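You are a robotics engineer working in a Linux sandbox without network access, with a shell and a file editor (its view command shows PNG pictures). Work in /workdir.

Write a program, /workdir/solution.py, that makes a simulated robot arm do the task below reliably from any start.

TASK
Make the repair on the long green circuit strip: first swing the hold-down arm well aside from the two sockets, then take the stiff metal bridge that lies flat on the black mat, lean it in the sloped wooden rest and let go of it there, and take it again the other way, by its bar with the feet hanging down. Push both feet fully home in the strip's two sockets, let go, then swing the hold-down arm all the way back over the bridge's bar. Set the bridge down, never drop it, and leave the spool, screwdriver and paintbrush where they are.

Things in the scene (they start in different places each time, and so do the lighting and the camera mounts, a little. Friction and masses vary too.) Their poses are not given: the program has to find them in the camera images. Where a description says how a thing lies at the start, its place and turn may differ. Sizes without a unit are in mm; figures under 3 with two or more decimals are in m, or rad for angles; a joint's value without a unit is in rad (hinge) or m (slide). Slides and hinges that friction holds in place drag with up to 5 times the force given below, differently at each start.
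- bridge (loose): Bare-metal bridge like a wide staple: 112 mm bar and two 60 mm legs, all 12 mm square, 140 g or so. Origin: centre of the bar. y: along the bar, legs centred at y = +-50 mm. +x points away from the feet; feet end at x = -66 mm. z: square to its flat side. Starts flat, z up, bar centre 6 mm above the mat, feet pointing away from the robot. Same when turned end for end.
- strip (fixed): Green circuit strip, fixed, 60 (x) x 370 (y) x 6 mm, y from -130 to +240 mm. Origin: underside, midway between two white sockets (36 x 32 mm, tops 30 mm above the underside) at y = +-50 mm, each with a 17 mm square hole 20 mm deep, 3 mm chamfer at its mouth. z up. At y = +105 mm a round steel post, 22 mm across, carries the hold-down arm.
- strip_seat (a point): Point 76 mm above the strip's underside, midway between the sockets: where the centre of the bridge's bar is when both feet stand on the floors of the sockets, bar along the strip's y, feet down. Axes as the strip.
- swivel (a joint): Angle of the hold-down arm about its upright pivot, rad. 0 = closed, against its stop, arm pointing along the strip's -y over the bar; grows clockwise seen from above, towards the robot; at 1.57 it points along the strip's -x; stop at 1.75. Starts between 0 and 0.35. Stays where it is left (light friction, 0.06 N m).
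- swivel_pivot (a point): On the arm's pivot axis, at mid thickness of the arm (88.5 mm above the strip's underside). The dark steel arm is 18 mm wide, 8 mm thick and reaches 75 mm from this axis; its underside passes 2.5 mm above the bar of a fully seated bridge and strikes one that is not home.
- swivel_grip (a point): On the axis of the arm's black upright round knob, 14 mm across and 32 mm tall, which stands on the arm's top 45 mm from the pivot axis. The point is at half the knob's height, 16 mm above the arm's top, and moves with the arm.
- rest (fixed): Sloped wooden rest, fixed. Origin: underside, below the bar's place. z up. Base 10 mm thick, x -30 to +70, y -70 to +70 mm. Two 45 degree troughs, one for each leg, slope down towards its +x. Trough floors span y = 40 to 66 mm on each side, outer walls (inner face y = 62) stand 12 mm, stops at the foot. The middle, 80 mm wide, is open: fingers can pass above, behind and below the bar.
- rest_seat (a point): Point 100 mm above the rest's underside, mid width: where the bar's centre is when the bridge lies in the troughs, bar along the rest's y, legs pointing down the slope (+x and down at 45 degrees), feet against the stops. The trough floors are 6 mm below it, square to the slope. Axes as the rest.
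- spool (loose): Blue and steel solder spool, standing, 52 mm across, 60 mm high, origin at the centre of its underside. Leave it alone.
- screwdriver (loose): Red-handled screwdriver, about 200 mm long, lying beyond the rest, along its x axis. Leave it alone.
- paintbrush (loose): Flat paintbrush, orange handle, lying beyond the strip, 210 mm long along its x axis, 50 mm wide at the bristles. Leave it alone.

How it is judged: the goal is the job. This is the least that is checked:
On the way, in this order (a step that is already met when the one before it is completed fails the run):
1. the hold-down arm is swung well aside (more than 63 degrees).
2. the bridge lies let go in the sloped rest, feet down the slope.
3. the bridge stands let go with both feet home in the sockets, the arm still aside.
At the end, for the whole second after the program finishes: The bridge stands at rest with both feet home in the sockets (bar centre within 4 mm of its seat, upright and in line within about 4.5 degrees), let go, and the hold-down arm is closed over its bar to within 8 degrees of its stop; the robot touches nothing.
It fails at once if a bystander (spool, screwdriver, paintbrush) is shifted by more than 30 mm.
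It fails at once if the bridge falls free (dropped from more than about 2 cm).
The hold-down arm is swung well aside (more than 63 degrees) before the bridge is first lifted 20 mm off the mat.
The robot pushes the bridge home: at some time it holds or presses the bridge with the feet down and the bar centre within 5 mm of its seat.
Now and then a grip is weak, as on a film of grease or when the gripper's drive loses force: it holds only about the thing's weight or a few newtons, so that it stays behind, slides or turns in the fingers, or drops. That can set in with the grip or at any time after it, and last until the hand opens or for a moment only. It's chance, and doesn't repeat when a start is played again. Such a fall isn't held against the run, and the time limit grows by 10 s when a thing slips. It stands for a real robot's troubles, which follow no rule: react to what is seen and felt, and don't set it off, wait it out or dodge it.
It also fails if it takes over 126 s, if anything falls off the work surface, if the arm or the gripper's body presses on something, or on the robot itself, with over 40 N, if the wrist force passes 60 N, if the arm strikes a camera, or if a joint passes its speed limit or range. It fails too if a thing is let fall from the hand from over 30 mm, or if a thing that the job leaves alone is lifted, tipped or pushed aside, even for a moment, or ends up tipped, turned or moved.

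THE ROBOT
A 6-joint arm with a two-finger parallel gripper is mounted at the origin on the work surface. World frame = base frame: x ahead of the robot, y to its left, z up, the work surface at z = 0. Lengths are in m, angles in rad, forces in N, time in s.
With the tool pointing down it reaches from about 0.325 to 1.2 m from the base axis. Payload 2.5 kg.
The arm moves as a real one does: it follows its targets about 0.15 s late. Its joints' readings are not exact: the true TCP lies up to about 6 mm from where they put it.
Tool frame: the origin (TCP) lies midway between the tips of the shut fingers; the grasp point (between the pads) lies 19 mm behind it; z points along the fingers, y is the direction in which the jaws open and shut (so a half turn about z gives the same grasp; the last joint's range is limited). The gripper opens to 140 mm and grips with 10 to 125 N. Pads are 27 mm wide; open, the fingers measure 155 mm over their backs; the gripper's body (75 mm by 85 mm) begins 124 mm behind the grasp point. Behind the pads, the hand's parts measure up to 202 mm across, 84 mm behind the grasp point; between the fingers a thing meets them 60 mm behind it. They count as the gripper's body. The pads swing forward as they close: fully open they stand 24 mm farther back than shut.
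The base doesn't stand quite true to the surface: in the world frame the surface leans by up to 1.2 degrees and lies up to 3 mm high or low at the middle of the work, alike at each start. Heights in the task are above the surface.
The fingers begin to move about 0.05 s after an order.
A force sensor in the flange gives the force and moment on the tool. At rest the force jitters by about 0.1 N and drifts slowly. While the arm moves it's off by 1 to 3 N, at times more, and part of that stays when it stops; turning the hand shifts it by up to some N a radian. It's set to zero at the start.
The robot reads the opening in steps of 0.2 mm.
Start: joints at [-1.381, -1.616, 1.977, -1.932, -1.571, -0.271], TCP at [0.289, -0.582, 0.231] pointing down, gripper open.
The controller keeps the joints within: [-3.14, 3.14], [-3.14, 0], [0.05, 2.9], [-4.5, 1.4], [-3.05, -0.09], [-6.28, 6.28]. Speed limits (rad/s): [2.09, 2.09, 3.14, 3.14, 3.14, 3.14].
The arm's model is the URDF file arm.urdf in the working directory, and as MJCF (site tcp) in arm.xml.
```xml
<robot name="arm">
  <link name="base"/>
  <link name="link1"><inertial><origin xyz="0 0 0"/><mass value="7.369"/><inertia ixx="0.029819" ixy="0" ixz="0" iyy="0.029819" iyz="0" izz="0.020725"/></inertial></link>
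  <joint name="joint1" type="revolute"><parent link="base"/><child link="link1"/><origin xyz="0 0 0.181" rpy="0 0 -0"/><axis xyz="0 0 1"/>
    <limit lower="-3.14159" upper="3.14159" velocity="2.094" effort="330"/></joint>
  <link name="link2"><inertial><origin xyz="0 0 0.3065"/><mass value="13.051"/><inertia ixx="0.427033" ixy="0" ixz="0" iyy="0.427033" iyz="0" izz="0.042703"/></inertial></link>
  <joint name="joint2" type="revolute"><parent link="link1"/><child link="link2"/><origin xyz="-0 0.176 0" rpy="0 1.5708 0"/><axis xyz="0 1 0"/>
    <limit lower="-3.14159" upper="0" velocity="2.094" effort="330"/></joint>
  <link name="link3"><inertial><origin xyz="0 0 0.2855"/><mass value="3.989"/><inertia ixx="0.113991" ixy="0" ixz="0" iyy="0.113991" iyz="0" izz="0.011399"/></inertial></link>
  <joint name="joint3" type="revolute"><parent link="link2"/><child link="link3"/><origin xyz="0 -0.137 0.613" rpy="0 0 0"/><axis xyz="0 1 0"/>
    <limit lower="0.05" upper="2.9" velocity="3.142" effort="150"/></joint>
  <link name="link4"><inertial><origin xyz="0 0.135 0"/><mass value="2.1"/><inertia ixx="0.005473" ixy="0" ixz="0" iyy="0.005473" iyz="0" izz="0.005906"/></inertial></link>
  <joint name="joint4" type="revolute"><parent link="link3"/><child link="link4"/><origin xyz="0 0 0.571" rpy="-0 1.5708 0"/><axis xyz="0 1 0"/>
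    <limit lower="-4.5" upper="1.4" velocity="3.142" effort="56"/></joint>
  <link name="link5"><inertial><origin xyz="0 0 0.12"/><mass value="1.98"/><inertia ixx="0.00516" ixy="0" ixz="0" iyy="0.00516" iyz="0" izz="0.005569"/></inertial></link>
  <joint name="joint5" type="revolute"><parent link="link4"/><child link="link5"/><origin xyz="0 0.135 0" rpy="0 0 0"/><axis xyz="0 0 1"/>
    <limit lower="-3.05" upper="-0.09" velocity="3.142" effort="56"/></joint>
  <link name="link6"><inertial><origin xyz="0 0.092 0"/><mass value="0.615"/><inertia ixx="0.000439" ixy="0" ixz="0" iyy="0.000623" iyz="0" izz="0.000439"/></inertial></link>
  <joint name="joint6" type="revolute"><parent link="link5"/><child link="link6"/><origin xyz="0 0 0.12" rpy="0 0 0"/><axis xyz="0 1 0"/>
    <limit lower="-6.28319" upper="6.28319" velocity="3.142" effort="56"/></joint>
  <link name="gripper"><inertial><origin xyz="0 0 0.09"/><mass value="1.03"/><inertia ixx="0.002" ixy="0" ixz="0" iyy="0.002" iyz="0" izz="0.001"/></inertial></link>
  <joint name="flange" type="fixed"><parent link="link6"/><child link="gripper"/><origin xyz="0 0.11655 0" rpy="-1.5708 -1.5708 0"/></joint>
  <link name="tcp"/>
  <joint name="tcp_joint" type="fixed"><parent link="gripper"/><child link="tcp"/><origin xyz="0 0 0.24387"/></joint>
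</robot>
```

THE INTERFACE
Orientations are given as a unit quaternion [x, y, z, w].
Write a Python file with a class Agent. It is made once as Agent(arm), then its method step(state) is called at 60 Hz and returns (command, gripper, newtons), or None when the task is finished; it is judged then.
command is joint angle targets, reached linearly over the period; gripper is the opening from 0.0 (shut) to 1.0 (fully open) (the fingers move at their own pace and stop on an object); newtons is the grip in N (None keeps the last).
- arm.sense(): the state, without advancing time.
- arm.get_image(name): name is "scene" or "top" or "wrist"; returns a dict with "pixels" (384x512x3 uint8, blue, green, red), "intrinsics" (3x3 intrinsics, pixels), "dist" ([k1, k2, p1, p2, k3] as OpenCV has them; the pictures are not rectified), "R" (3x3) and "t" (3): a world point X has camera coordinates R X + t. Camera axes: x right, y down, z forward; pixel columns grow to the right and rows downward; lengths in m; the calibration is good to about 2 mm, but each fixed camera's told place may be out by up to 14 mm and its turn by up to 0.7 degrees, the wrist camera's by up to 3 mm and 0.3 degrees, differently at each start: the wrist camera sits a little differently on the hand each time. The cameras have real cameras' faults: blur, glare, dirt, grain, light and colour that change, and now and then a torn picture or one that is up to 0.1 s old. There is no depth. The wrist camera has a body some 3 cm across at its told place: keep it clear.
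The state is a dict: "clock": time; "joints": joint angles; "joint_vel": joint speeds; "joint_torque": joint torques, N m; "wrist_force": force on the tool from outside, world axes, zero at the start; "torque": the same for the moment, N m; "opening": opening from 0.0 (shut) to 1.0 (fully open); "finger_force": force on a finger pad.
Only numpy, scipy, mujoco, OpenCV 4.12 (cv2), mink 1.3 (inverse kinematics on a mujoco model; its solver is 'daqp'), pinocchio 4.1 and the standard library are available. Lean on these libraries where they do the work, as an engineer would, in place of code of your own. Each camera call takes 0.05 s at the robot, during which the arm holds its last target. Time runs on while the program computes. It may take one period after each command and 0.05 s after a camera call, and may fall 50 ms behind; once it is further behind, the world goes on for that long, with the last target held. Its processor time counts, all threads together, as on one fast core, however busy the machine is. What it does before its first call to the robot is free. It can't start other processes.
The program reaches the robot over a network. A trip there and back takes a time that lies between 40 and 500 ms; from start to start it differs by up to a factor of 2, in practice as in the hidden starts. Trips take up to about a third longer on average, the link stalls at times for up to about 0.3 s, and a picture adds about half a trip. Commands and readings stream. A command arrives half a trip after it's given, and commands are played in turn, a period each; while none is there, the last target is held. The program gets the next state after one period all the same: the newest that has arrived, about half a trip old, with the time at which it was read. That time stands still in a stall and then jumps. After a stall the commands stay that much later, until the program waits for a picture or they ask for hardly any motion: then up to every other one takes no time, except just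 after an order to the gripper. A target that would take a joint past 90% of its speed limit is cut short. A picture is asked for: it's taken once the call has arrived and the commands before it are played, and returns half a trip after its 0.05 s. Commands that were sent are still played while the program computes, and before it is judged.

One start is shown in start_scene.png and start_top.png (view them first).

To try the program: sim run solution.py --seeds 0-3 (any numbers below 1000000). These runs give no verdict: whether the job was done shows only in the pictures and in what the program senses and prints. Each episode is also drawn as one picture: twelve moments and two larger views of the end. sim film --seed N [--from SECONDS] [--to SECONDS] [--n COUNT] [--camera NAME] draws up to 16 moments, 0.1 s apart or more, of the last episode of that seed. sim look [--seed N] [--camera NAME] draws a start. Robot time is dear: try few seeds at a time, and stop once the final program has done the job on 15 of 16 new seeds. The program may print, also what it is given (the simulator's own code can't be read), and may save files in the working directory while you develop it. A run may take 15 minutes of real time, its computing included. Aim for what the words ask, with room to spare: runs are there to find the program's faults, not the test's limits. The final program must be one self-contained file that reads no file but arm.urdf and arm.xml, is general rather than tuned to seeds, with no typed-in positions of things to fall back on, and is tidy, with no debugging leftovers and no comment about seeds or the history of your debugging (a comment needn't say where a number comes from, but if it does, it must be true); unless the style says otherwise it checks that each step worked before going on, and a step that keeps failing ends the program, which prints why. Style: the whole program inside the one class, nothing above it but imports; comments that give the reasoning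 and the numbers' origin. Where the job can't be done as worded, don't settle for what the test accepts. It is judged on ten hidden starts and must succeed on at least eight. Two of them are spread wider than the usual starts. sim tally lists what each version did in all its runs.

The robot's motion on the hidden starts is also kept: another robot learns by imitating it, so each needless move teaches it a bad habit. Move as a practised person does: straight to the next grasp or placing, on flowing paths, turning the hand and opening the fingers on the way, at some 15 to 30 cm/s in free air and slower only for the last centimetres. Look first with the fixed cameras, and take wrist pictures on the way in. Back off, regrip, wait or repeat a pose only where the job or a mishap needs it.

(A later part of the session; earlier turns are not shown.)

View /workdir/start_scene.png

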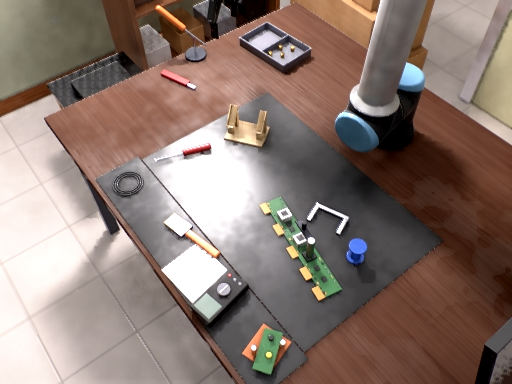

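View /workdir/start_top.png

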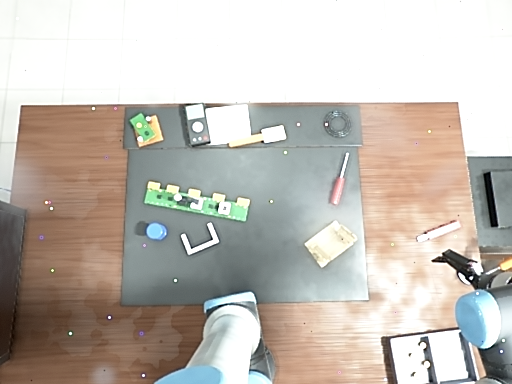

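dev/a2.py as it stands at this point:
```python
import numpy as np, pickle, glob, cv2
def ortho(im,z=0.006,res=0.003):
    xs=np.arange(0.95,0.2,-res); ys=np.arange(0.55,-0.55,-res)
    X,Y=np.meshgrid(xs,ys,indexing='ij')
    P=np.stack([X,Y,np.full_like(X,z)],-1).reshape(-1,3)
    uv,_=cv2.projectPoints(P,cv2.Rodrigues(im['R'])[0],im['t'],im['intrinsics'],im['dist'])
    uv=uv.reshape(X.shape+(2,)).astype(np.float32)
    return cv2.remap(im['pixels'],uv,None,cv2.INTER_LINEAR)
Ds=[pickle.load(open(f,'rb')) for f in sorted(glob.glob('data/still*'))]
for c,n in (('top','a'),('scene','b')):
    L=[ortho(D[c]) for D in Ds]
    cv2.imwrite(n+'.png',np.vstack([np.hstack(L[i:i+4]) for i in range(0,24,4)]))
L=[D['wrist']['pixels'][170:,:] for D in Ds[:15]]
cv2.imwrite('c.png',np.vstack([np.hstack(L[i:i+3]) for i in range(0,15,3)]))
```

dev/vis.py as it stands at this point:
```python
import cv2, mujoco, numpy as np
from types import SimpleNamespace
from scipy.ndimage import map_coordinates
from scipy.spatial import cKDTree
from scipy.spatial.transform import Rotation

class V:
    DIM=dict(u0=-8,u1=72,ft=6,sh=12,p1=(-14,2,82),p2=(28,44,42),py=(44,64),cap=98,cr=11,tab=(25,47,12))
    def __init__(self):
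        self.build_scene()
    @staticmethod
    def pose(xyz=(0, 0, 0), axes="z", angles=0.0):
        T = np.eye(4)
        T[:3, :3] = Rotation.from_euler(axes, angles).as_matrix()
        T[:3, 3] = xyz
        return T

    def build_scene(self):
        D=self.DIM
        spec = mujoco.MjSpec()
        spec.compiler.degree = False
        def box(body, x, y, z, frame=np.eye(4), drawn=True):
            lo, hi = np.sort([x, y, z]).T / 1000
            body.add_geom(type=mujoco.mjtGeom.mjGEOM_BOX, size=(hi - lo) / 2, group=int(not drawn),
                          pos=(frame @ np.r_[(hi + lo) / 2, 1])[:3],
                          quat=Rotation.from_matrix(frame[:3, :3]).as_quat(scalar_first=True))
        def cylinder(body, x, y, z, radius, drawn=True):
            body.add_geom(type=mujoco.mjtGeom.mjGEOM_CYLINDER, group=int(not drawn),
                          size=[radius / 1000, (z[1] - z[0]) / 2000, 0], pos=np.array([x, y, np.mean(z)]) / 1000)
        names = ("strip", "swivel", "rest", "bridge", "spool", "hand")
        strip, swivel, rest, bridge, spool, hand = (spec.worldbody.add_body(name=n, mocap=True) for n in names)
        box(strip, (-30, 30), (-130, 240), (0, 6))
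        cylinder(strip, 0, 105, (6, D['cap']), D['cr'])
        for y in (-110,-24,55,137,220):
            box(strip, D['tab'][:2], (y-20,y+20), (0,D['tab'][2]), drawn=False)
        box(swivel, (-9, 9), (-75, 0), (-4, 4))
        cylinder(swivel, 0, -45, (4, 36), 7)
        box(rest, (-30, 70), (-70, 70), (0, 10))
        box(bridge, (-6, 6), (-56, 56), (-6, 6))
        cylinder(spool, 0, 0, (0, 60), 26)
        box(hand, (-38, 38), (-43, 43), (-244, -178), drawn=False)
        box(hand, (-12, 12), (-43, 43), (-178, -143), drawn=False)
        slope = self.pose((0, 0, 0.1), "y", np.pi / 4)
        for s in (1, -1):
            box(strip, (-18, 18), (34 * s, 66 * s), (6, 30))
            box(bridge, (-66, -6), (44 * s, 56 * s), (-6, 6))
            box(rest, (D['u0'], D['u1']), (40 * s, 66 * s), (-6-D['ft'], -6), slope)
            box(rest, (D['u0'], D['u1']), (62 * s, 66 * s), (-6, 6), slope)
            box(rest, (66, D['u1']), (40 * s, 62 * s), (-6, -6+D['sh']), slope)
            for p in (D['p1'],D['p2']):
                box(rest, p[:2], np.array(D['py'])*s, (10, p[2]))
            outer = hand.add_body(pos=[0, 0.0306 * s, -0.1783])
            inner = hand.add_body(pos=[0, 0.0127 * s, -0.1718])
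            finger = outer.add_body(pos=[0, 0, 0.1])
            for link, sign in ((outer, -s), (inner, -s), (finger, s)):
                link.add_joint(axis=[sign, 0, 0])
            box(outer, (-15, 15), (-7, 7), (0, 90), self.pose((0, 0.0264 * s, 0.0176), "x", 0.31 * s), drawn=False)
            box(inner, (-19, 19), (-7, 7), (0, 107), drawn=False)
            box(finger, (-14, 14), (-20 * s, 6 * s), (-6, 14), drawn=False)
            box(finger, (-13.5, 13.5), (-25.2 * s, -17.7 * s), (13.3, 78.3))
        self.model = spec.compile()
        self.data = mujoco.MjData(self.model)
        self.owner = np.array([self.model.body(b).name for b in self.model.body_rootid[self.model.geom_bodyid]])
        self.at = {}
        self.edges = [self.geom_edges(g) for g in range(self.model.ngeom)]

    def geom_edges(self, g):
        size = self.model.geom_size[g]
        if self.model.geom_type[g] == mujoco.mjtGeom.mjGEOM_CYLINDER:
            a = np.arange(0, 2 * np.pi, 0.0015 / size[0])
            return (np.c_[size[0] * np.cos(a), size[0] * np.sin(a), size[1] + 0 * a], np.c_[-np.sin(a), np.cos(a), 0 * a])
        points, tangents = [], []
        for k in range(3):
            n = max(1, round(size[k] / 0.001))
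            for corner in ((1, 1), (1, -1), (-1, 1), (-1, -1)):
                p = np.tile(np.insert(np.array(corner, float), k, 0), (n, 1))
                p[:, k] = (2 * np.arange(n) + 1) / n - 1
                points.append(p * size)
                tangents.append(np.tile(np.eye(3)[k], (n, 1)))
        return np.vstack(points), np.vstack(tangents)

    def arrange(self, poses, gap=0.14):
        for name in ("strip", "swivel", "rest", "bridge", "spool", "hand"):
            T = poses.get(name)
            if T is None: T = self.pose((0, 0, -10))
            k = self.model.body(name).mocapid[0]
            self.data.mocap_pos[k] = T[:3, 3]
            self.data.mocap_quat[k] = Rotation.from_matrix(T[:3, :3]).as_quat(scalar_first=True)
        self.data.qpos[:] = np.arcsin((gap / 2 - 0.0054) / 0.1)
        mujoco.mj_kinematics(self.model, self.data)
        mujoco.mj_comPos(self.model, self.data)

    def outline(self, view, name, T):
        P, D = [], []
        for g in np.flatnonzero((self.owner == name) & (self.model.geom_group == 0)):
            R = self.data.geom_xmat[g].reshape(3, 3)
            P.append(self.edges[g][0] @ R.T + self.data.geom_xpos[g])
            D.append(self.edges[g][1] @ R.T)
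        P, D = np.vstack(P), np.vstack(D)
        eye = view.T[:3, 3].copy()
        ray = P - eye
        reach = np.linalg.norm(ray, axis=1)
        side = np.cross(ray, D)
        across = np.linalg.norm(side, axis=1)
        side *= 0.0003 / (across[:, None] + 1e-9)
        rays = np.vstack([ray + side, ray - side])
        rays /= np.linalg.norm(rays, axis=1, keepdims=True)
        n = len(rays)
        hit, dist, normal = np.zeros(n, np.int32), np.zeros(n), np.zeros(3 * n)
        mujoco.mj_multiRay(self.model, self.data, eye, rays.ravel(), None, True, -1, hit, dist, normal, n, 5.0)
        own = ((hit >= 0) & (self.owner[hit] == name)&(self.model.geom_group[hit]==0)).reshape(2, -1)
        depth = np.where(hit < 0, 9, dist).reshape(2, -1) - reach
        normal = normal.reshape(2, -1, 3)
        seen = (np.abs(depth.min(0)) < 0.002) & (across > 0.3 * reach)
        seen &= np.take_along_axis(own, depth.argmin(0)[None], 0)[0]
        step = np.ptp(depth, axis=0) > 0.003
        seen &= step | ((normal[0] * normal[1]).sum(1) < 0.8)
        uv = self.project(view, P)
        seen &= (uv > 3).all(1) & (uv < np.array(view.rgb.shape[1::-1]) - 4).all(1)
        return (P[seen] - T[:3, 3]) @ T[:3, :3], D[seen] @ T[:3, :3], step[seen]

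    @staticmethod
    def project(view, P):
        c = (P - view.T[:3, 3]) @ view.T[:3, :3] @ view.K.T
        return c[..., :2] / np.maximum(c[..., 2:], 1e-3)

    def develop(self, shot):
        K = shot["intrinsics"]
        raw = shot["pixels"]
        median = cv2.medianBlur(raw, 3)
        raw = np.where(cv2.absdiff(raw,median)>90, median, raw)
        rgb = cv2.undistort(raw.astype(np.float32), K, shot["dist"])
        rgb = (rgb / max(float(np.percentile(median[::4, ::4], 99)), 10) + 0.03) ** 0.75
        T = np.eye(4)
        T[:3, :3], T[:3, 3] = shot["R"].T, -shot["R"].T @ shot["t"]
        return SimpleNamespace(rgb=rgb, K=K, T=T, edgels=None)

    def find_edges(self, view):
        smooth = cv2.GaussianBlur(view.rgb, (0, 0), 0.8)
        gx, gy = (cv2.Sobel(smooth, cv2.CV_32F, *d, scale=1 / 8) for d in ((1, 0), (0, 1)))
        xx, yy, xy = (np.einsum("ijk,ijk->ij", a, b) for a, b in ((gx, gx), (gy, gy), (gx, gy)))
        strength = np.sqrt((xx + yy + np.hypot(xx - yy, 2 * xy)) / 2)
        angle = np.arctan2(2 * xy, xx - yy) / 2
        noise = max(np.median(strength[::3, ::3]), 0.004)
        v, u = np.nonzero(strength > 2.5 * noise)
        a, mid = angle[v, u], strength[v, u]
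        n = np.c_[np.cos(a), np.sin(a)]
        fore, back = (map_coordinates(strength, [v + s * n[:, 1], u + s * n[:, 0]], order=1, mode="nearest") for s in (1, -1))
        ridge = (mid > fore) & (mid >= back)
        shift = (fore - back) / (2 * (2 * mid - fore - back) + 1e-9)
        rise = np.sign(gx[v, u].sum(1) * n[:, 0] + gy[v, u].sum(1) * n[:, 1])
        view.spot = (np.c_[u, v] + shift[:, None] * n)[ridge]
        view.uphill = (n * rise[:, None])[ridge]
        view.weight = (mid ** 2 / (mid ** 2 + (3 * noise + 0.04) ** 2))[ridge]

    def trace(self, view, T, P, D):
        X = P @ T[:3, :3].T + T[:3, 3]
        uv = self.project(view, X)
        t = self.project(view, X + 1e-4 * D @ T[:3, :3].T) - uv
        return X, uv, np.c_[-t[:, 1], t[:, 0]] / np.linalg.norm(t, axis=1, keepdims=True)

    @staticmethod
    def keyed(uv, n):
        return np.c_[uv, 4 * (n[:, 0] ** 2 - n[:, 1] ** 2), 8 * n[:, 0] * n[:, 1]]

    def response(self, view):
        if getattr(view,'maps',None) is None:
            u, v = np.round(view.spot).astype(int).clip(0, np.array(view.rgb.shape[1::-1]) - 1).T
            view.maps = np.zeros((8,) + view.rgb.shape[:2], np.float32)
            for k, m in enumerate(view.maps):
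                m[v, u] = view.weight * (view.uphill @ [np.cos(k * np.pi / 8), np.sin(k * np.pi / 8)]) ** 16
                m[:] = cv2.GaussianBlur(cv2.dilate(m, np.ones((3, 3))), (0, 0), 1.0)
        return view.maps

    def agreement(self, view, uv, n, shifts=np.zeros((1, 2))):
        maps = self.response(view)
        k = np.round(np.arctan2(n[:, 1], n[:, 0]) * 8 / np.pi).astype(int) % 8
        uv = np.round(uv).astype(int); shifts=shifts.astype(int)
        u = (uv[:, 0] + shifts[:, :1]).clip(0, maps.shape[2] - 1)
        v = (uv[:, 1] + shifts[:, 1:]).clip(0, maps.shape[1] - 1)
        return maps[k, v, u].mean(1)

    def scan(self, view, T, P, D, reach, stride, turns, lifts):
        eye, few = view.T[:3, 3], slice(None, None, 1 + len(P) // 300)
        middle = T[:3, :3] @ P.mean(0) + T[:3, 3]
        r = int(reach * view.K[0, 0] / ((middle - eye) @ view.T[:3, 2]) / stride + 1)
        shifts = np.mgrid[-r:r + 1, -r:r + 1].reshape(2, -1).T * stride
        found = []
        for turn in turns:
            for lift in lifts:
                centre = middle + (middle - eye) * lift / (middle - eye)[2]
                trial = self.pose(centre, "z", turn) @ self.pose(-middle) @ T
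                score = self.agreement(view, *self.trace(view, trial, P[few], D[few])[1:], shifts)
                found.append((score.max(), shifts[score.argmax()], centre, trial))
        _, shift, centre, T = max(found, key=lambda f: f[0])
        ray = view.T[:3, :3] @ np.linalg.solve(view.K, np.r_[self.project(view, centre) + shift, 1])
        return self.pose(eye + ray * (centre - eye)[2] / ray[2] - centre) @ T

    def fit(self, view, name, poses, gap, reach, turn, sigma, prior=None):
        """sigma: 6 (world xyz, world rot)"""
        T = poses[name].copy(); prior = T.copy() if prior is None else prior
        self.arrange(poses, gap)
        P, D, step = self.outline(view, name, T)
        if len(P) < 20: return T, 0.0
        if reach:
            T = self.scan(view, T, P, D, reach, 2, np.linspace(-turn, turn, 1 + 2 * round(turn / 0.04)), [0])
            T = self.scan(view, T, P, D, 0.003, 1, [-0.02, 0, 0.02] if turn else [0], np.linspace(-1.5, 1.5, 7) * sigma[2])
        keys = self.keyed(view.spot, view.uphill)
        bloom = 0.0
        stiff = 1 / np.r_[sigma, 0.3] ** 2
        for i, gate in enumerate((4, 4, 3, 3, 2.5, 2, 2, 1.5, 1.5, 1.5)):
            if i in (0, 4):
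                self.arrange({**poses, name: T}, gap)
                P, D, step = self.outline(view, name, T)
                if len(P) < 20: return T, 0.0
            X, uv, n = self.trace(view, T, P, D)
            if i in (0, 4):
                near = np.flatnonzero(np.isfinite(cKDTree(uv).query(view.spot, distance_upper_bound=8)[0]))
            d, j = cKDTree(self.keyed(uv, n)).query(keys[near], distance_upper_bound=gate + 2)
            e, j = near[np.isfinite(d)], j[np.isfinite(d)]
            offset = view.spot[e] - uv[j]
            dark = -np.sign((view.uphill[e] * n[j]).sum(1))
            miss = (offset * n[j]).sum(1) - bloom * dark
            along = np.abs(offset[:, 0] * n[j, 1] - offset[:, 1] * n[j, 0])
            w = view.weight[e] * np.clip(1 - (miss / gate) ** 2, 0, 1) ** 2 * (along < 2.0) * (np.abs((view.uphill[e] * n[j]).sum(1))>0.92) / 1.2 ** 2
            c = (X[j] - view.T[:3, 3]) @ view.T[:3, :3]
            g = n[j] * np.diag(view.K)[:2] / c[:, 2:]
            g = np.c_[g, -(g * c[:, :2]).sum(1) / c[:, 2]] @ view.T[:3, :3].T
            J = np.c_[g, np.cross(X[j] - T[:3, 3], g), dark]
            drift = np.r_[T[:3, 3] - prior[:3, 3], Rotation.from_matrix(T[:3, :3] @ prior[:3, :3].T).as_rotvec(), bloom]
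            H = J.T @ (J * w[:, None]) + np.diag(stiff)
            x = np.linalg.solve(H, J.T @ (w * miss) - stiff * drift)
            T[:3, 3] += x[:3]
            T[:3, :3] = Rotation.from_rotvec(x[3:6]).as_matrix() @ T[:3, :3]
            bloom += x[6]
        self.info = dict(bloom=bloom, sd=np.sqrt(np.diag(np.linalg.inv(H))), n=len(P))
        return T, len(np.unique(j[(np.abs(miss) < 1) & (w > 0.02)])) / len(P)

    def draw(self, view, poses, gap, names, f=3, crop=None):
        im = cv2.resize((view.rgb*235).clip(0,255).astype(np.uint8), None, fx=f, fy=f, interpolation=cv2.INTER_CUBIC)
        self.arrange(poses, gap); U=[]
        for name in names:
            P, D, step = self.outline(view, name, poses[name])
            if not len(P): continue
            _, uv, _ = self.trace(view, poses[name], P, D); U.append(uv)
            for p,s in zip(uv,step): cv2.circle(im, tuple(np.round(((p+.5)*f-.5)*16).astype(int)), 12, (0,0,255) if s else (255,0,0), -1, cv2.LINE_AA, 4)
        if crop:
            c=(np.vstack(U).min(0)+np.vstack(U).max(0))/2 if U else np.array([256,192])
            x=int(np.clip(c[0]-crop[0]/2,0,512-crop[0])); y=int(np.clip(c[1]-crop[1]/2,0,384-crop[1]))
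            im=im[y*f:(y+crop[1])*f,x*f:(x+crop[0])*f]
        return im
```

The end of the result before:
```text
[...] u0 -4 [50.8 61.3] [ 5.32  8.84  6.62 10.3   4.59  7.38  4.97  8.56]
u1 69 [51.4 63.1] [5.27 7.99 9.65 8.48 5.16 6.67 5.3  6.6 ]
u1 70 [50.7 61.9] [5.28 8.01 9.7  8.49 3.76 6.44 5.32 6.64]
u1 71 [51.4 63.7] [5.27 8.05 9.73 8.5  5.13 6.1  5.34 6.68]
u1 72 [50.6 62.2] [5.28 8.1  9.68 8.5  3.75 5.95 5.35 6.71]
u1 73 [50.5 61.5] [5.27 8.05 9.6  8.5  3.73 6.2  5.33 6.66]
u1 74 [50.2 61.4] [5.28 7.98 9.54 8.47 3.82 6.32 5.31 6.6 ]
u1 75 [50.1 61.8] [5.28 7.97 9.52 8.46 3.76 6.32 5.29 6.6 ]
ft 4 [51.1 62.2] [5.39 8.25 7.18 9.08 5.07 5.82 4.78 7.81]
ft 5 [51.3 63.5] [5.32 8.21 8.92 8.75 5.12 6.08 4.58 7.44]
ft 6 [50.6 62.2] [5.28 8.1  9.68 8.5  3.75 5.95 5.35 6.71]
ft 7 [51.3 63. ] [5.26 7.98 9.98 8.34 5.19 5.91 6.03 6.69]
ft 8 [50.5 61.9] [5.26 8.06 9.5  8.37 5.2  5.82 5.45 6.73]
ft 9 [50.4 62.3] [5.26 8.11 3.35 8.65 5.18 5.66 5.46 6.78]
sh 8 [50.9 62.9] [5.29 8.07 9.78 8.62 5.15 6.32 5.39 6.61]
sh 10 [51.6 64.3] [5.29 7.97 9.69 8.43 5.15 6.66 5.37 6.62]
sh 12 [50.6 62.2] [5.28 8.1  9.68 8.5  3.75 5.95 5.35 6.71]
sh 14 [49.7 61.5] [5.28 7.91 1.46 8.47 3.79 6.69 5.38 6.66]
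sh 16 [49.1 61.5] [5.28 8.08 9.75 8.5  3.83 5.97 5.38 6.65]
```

```bash
cd /workdir; cat > dev/a5.py <<'E'
exec(open('dev/a3.py').read().split('rows=[]')[0])
import glob
L=[];R=[]
for f in sorted(glob.glob('data/still*')):
    D=pickle.load(open(f,'rb')); w=v.develop(D['wrist']); v.find_edges(w); H=fk(D['st']['joints'])
    T,q=v.fit(w,'hand',dict(hand=H),.14,0.004,0,[.002,.002,.002,.003,.003,.003])
    e=show(np.linalg.inv(H)@T); R.append(e); print(f,e,round(q,2),v.info['bloom'].round(2),v.info['sd'][:3]*1e3,D['wrist']['pixels'].mean().round())
    im=v.draw(w,dict(hand=T),.14,['hand'],3); L.append(np.hstack([im[620:870,250:480],im[620:870,1030:1260]]))
print(np.mean(R,0),np.std(R,0))
cv2.imwrite('a.png',np.vstack([np.hstack(L[i:i+4]) for i in range(0,24,4)]))
E
python dev/a5.py
```

View /workdir/a.png

```text
data/still_000.pkl [-1.33 -0.5   0.04  0.08  0.09 -0.17] 0.69 0.69 [0.11 0.15 0.35] 140.0
data/still_001.pkl [-0.91 -3.21  0.71  0.07  0.09 -0.08] 0.38 0.14 [0.12 0.16 0.42] 7.0
data/still_002.pkl [-1.78 -0.22  0.41 -0.19  0.05  0.25] 0.58 0.65 [0.12 0.16 0.38] 101.0
data/still_003.pkl [ 0.24 -1.   -1.68 -0.09  0.06  0.07] 0.7 0.64 [0.11 0.14 0.33] 48.0
data/still_004.pkl [ 1.12 -1.31  3.15  0.09  0.11 -0.16] 0.51 1.04 [0.12 0.17 0.41] 99.0
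data/still_005.pkl [ 2.53 -0.39  1.56 -0.11  0.01  0.12] 0.51 0.31 [0.12 0.16 0.4 ] 7.0
data/still_006.pkl [ 0.16 -0.45 -1.1   0.08  0.04 -0.1 ] 0.47 0.88 [0.14 0.17 0.45] 106.0
data/still_007.pkl [-0.07 -1.66  0.59  0.1   0.03 -0.28] 0.63 1.24 [0.11 0.15 0.37] 59.0
data/still_008.pkl [-0.53 -2.38 -0.74 -0.03  0.05 -0.04] 0.56 0.59 [0.12 0.16 0.39] 89.0
data/still_009.pkl [0.38 0.14 0.26 0.02 0.07 0.01] 0.54 0.61 [0.13 0.17 0.42] 102.0
data/still_010.pkl [-1.29 -3.29  2.66  0.09  0.09 -0.17] 0.62 0.84 [0.11 0.15 0.35] 105.0
data/still_011.pkl [-2.24 -0.26  0.76  0.04  0.01 -0.13] 0.49 0.74 [0.13 0.17 0.42] 106.0
data/still_012.pkl [ 0.22 -1.58  1.32  0.02 -0.06 -0.02] 0.49 1.31 [0.12 0.14 0.39] 9.0
data/still_013.pkl [ 0.15  0.68 -1.36 -0.17  0.14  0.21] 0.75 0.64 [0.11 0.15 0.34] 91.0
data/still_014.pkl [-0.86 -0.1   0.26  0.06  0.1  -0.15] 0.61 1.34 [0.12 0.16 0.32] 93.0
data/still_015.pkl [ 0.49 -3.74 -2.53 -0.11 -0.04  0.13] 0.59 0.63 [0.12 0.16 0.36] 113.0
data/still_016.pkl [-2.28 -0.96 -0.11  0.14  0.05 -0.22] 0.65 0.34 [0.17 0.16 0.49] 103.0
data/still_017.pkl [ 1.96 -1.52 -1.17 -0.06  0.07  0.12] 0.5 0.64 [0.1  0.14 0.34] 23.0
data/still_018.pkl [-1.29 -1.18 -0.13 -0.02 -0.02  0.  ] 0.42 0.85 [0.21 0.21 0.73] 17.0
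data/still_019.pkl [-1.21 -2.8   2.8  -0.   -0.01  0.01] 0.61 1.35 [0.12 0.15 0.38] 15.0
data/still_020.pkl [ 0.39 -1.16 -0.14 -0.    0.04 -0.03] 0.27 0.33 [0.15 0.17 0.45] 8.0
data/still_021.pkl [ 1.77 -0.38  0.18 -0.18  0.01  0.12] 0.5 0.89 [0.12 0.16 0.33] 7.0
data/still_022.pkl [-0.26 -0.08  1.2  -0.06  0.02  0.01] 0.56 0.57 [0.12 0.15 0.34] 6.0
data/still_023.pkl [-0.53 -0.27 -1.64 -0.08  0.12 -0.07] 0.64 1.42 [0.11 0.15 0.29] 154.0
[-0.21 -1.15  0.22 -0.01  0.05 -0.02] [1.23 1.16 1.41 0.09 0.05 0.13]
```

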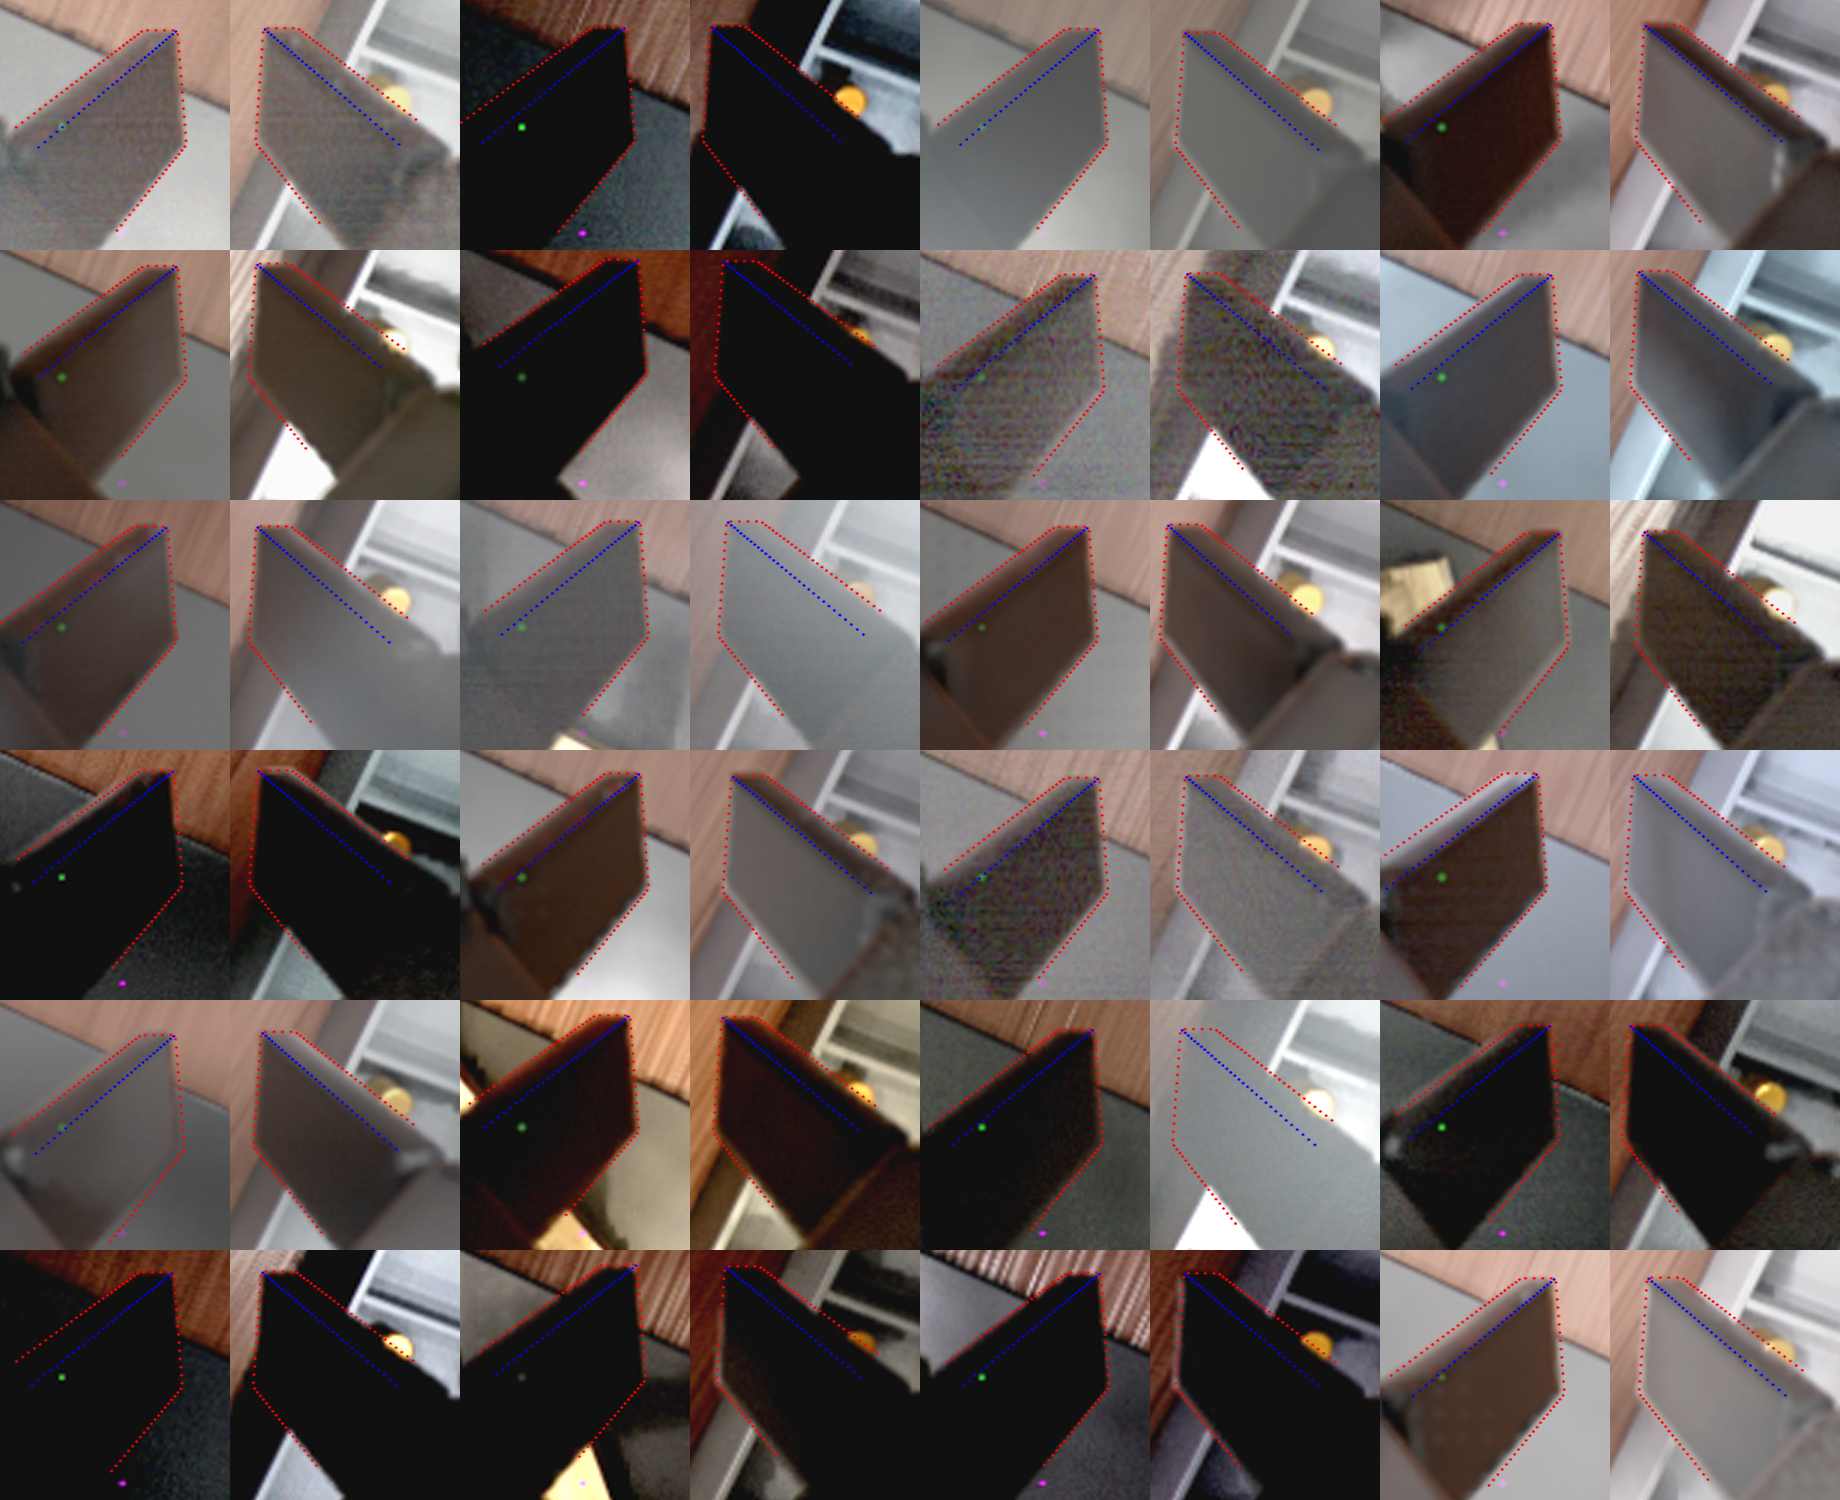

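```bash
cd /workdir; python - <<'E'
s=open('dev/vis.py').read()
s=s.replace("    def draw(self",'''    CELL=0.004
    def plan_view(self, view, z):
        x, y = np.mgrid[0.2:1.0:self.CELL, -0.6:0.6:self.CELL]
        grid = np.dstack([x, y, z + 0 * x])
        uv = self.project(view, grid).astype(np.float32)
        return grid, cv2.remap(cv2.GaussianBlur(view.rgb, (0, 0), 0.6), uv, None, cv2.INTER_LINEAR, borderMode=cv2.BORDER_REPLICATE)

    @staticmethod
    def likeness(plan, name):
        b, g, r = cv2.split(plan)
        def above(channel, cells, full):
            bump = cv2.morphologyEx(channel, cv2.MORPH_TOPHAT, np.ones((cells, cells), np.uint8))
            return np.clip((bump - np.median(bump)) / full, 0, 1)
        if name == "strip":
            return above(g - np.maximum(r, b), 25, 0.12)
        if name == "spool":
            return above(b - r, 25, 0.25)
        if name == "rest":
            return (above(np.minimum(r, g) - b, 55, 0.1) + above(g, 55, 0.3)) / 2
        return above(np.minimum(b, r), 7, 0.2)

    def stencil(self, view, name, T):
        self.arrange({name: T})
        half = 70
        mask = np.zeros((2 * half + 1,) * 2, np.uint8)
        eye = view.T[:3, 3]
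        for g in np.flatnonzero((self.owner == name) & (self.model.geom_group == 0)):
            box = self.model.geom_aabb[g, 3:] * np.array(np.meshgrid(*[[-1, 1]] * 3)).reshape(3, -1).T
            ray = box @ self.data.geom_xmat[g].reshape(3, 3).T + self.data.geom_xpos[g] - eye
            flat = (eye + ray * (T[2, 3] - eye[2]) / ray[:, 2:] - T[:3, 3])[:, 1::-1] / self.CELL + half
            cv2.fillConvexPoly(mask, cv2.convexHull(np.round(flat * 16).astype(np.int32)), 1, shift=4)
        ring = cv2.dilate(mask, np.ones((7, 7), np.uint8)) - mask
        x, y, w, h = cv2.boundingRect(ring)
        x, y, w, h = min(x, half), min(y, half), max(x + w, half + 1), max(y + h, half + 1)
        return (mask / mask.sum() - ring / ring.sum())[y:h, x:w].astype(np.float32), (half - x, half - y)

    def search(self, views, name, near, yaws):
        scores = []
        for view in views:
            grid, plan = self.plan_view(view, near[2])
            like = self.likeness(plan, name)
            stencils = (self.stencil(view, name, self.pose(near, "z", yaw)) for yaw in yaws)
            scores.append([cv2.filter2D(like, -1, k, anchor=a, borderType=cv2.BORDER_CONSTANT) for k, a in stencils])
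        slack = 4
        total = np.sum([[cv2.dilate(s, np.ones((2 * slack + 1,) * 2, np.uint8)) for s in per] for per in scores], axis=0)
        k, i, j = np.unravel_index(total.argmax(), total.shape)
        window = np.s_[max(i - slack, 0):i + slack + 1, max(j - slack, 0):j + slack + 1]
        spots = [grid[window].reshape(-1, 3)[per[k][window].argmax()] for per in scores]
        weights = np.array([per[k][window].max() for per in scores])
        t2=total.max(0).copy(); t2[max(i-20,0):i+20,max(j-20,0):j+20]=0
        self.info=dict(w=weights,spots=spots,second=t2.max()/len(views))
        return self.pose(np.average(spots, 0, weights.clip(0.01)), "z", yaws[k]), weights.mean()

    def draw(self''')
open('dev/vis.py','w').write(s)
E
cat > dev/a6.py <<'E'
exec(open('dev/a3.py').read().split('rows=[]')[0])
import glob
cv2.setNumThreads(1)
L=[]
for f in sorted(glob.glob('data/still*')):
    D=pickle.load(open(f,'rb')); t=time.process_time(); W=[v.develop(D[c]) for c in('top','scene')]; P={}; out=f[-7:-4]
    def go(name,near,yaws):
        global out
        P[name],q=v.search(W,name,near,yaws); i=v.info
        out+=f" | {name} {show(P[name])[[0,1,5]].round()} {i['w']} {i['second']:.2f} {((i['spots'][0]-i['spots'][1])[:2]*1e3).round()}"
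    go('strip',(.6,0,0),np.radians(np.arange(-60,61,4)))
    go('rest',(.6,0,0),np.radians(np.arange(0,360,15)));o=out
    out=out[:out.rindex(' |')]
    go('rest',P['rest'][:3,3],np.radians(np.arange(0,360,6)))
    go('bridge',(.6,0,.006),np.radians(np.arange(0,360,6)))
    go('spool',(.6,0,.0),[0.])
    print(out,round(time.process_time()-t,2))
    L.append(v.draw(W[1],P,0,list(P),1,(300,250)))
cv2.imwrite('a.png',np.vstack([np.hstack(L[i:i+6]) for i in range(0,24,6)]))
E
python dev/a6.py
```

View /workdir/a.png

```text
000 | strip [615.  16. -12.] [0.42 0.54] 0.38 [24.  0.] | rest [ 450. -206.   60.] [0.69 0.52] 0.46 [32.  4.] | bridge [444.  50. 144.] [0.86 0.83] 0.36 [32.  4.] | spool [459. 340.   0.] [0.62 0.67] 0.45 [32.  8.] 1.49
001 | strip [596. 192.  12.] [0.5 0.5] 0.41 [-24.   8.] | rest [ 494. -258.   54.] [0.77 0.85] 0.50 [-20.  12.] | bridge [467.  91. 174.] [0.84 0.71] 0.42 [-16.  12.] | spool [470. 328.   0.] [0.63 0.66] 0.44 [-20.  16.] 1.43
002 | strip [646. 103.  -8.] [0.45 0.51] 0.42 [ 12. -20.] | rest [ 621. -209.   84.] [0.69 0.55] 0.39 [ 16. -24.] | bridge [472.  48. 156.] [0.87 0.8 ] 0.48 [ 16. -16.] | spool [472. 288.   0.] [0.67 0.68] 0.43 [16. -8.] 1.53
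003 | strip [690. -34.   4.] [0.46 0.47] 0.38 [ -4. -12.] | rest [ 478. -356.   66.] [0.75 0.75] 0.55 [-4. -8.] | bridge [ 484.  -74. -174.] [0.9  0.78] 0.46 [ 0. -4.] | spool [446. 342.   0.] [0.65 0.67] 0.41 [-4. -4.] 1.47
004 | strip [616.  -4. -12.] [0.49 0.39] 0.33 [0. 8.] | rest [ 418. -172.   60.] [0.7  0.68] 0.41 [ 4. 16.] | bridge [442.  98. 174.] [0.85 0.75] 0.45 [12. 12.] | spool [492. 294.   0.] [0.62 0.57] 0.43 [ 8. 12.] 1.54
005 | strip [628. 152.  -4.] [0.45 0.57] 0.39 [0. 8.] | rest [ 466. -331.   30.] [0.8  0.71] 0.52 [-4. 24.] | bridge [408. 168. 162.] [0.85 0.78] 0.50 [ 8. 16.] | spool [510. 280.   0.] [0.65 0.68] 0.44 [ 4. 16.] 1.48
006 | strip [644.  28.  -4.] [0.43 0.42] 0.35 [-24.   0.] | rest [ 636. -288.   60.] [0.79 0.8 ] 0.56 [-16.   0.] | bridge [ 458.   92. -156.] [0.88 0.79] 0.46 [-12.   0.] | spool [520. 356.   0.] [0.6  0.59] 0.46 [-16.   8.] 1.45
007 | strip [558. 180.  -8.] [0.42 0.43] 0.35 [12. -8.] | rest [ 581. -232.  102.] [0.67 0.87] 0.52 [20. -8.] | bridge [526. -42. 150.] [0.84 0.8 ] 0.47 [20. -4.] | spool [416. 340.   0.] [0.61 0.63] 0.45 [16.  0.] 1.45
008 | strip [657. 152.   8.] [0.48 0.39] 0.38 [-20.   0.] | rest [ 521. -332.   66.] [0.72 0.58] 0.53 [-12.   0.] | bridge [ 419.   66. -174.] [0.85 0.61] 0.43 [-8.  4.] | spool [486. 294.   0.] [0.66 0.65] 0.40 [-12.   4.] 1.49
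009 | strip [702.  -4.   8.] [0.53 0.48] 0.45 [12. -8.] | rest [ 408. -304.   90.] [0.47 0.52] 0.36 [16. -8.] | bridge [544. -42. 132.] [0.82 0.74] 0.45 [16. -4.] | spool [496. 340.   0.] [0.41 0.61] 0.39 [20.  0.] 1.58
010 | strip [678. -12.  -8.] [0.54 0.49] 0.40 [-4. -8.] | rest [ 406. -240.   66.] [0.81 0.83] 0.49 [ -4. -16.] | bridge [448.  24. 162.] [0.9  0.77] 0.49 [ 0. -8.] | spool [504. 318.   0.] [0.59 0.66] 0.49 [ 0. -4.] 1.59
011 | strip [612. 154. -12.] [0.42 0.38] 0.31 [-8. 12.] | rest [ 422. -354.   36.] [0.67 0.68] 0.48 [-4. 20.] | bridge [428. -43. 180.] [0.8  0.63] 0.43 [ 0. 16.] | spool [396. 240.   0.] [0.62 0.62] 0.39 [-8. 16.] 1.54
012 | strip [650. 114.  -8.] [0.43 0.42] 0.34 [-12.  12.] | rest [ 426. -210.   84.] [0.73 0.8 ] 0.55 [-4. 12.] | bridge [486.  74. 168.] [0.81 0.72] 0.45 [-4. 12.] | spool [472. 340.   0.] [0.64 0.64] 0.45 [-8. 16.] 1.56
013 | strip [620. 100.  -4.] [0.28 0.53] 0.40 [12. 12.] | rest [ 391. -205.   72.] [0.74 0.57] 0.48 [20. 12.] | bridge [ 451.  156. -156.] [0.86 0.78] 0.44 [20. 16.] | spool [464. 316.   0.] [0.65 0.68] 0.38 [16. 16.] 1.44
014 | strip [711.  12.   8.] [0.38 0.46] 0.33 [-12.   0.] | rest [ 572. -198.  108.] [0.7 0.8] 0.50 [-8. -4.] | bridge [518. 116. 150.] [0.85 0.74] 0.45 [-4.  0.] | spool [444. 278.   0.] [0.69 0.65] 0.43 [-8. -4.] 1.48
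015 | strip [628. 180.  -8.] [0.41 0.42] 0.33 [0. 0.] | rest [ 599. -174.   72.] [0.56 0.81] 0.50 [ 8. -4.] | bridge [ 414.  204. -168.] [0.83 0.69] 0.43 [4. 0.] | spool [514. 314.   0.] [0.65 0.68] 0.40 [4. 4.] 1.37
016 | strip [610.  50.  -4.] [0.45 0.2 ] 0.25 [-32. -32.] | rest [ 494. -271.   96.] [0.68 0.45] 0.32 [-16. -32.] | bridge [ 427.   52. -174.] [0.86 0.68] 0.41 [-16. -28.] | spool [465. 321.   0.] [0.6  0.54] 0.35 [-20. -28.] 1.32
017 | strip [663. 122.  -4.] [0.53 0.47] 0.37 [-32.  12.] | rest [ 431. -338.   60.] [0.71 0.47] 0.40 [-28.  16.] | bridge [ 451.  -76. -174.] [0.88 0.79] 0.41 [-24.  16.] | spool [480. 328.   0.] [0.68 0.65] 0.40 [-24.  16.] 1.25
018 | strip [652. 166.  -8.] [0.51 0.41] 0.36 [-8. -4.] | rest [ 602. -127.   72.] [0.6  0.81] 0.50 [-4. -8.] | bridge [ 486.  108. -162.] [0.86 0.71] 0.45 [-4. -8.] | spool [448. 310.   0.] [0.57 0.62] 0.40 [ -8. -12.] 1.28
019 | strip [662. 106.  -8.] [0.42 0.44] 0.36 [12. 12.] | rest [ 488. -334.   48.] [0.65 0.62] 0.37 [24. 20.] | bridge [437. 137. 180.] [0.89 0.76] 0.39 [24. 16.] | spool [422. 288.   0.] [0.68 0.66] 0.44 [20. 16.] 1.26
020 | strip [650. -20.   0.] [0.52 0.32] 0.32 [-4.  0.] | rest [ 414. -238.   78.] [0.75 0.62] 0.49 [ 4. -4.] | bridge [ 491.   56. -174.] [0.89 0.28] 0.38 [4. 0.] | spool [426. 304.   0.] [0.68 0.66] 0.45 [-4.  0.] 1.33
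021 | strip [630. 179.  -8.] [0.43 0.38] 0.33 [12. 20.] | rest [ 398. -322.   42.] [0.75 0.84] 0.49 [12. 12.] | bridge [477.  43. 174.] [0.87 0.66] 0.43 [16. 20.] | spool [484. 334.   0.] [0.65 0.62] 0.42 [16. 20.] 1.27
022 | strip [672. -76.   4.] [0.45 0.5 ] 0.37 [  8. -16.] | rest [ 516. -230.   72.] [0.77 0.71] 0.49 [ 16. -12.] | bridge [498.  96. 156.] [0.86 0.8 ] 0.46 [20. -8.] | spool [454. 310.   0.] [0.61 0.65] 0.50 [20. -4.] 1.26
023 | strip [630. -22.  -8.] [0.47 0.48] 0.38 [  4. -12.] | rest [ 422. -128.   72.] [0.74 0.79] 0.49 [ 12. -16.] | bridge [502.  12. 180.] [0.84 0.76] 0.43 [ 12. -16.] | spool [460. 278.   0.] [0.67 0.66] 0.46 [ 16. -12.] 1.26
```

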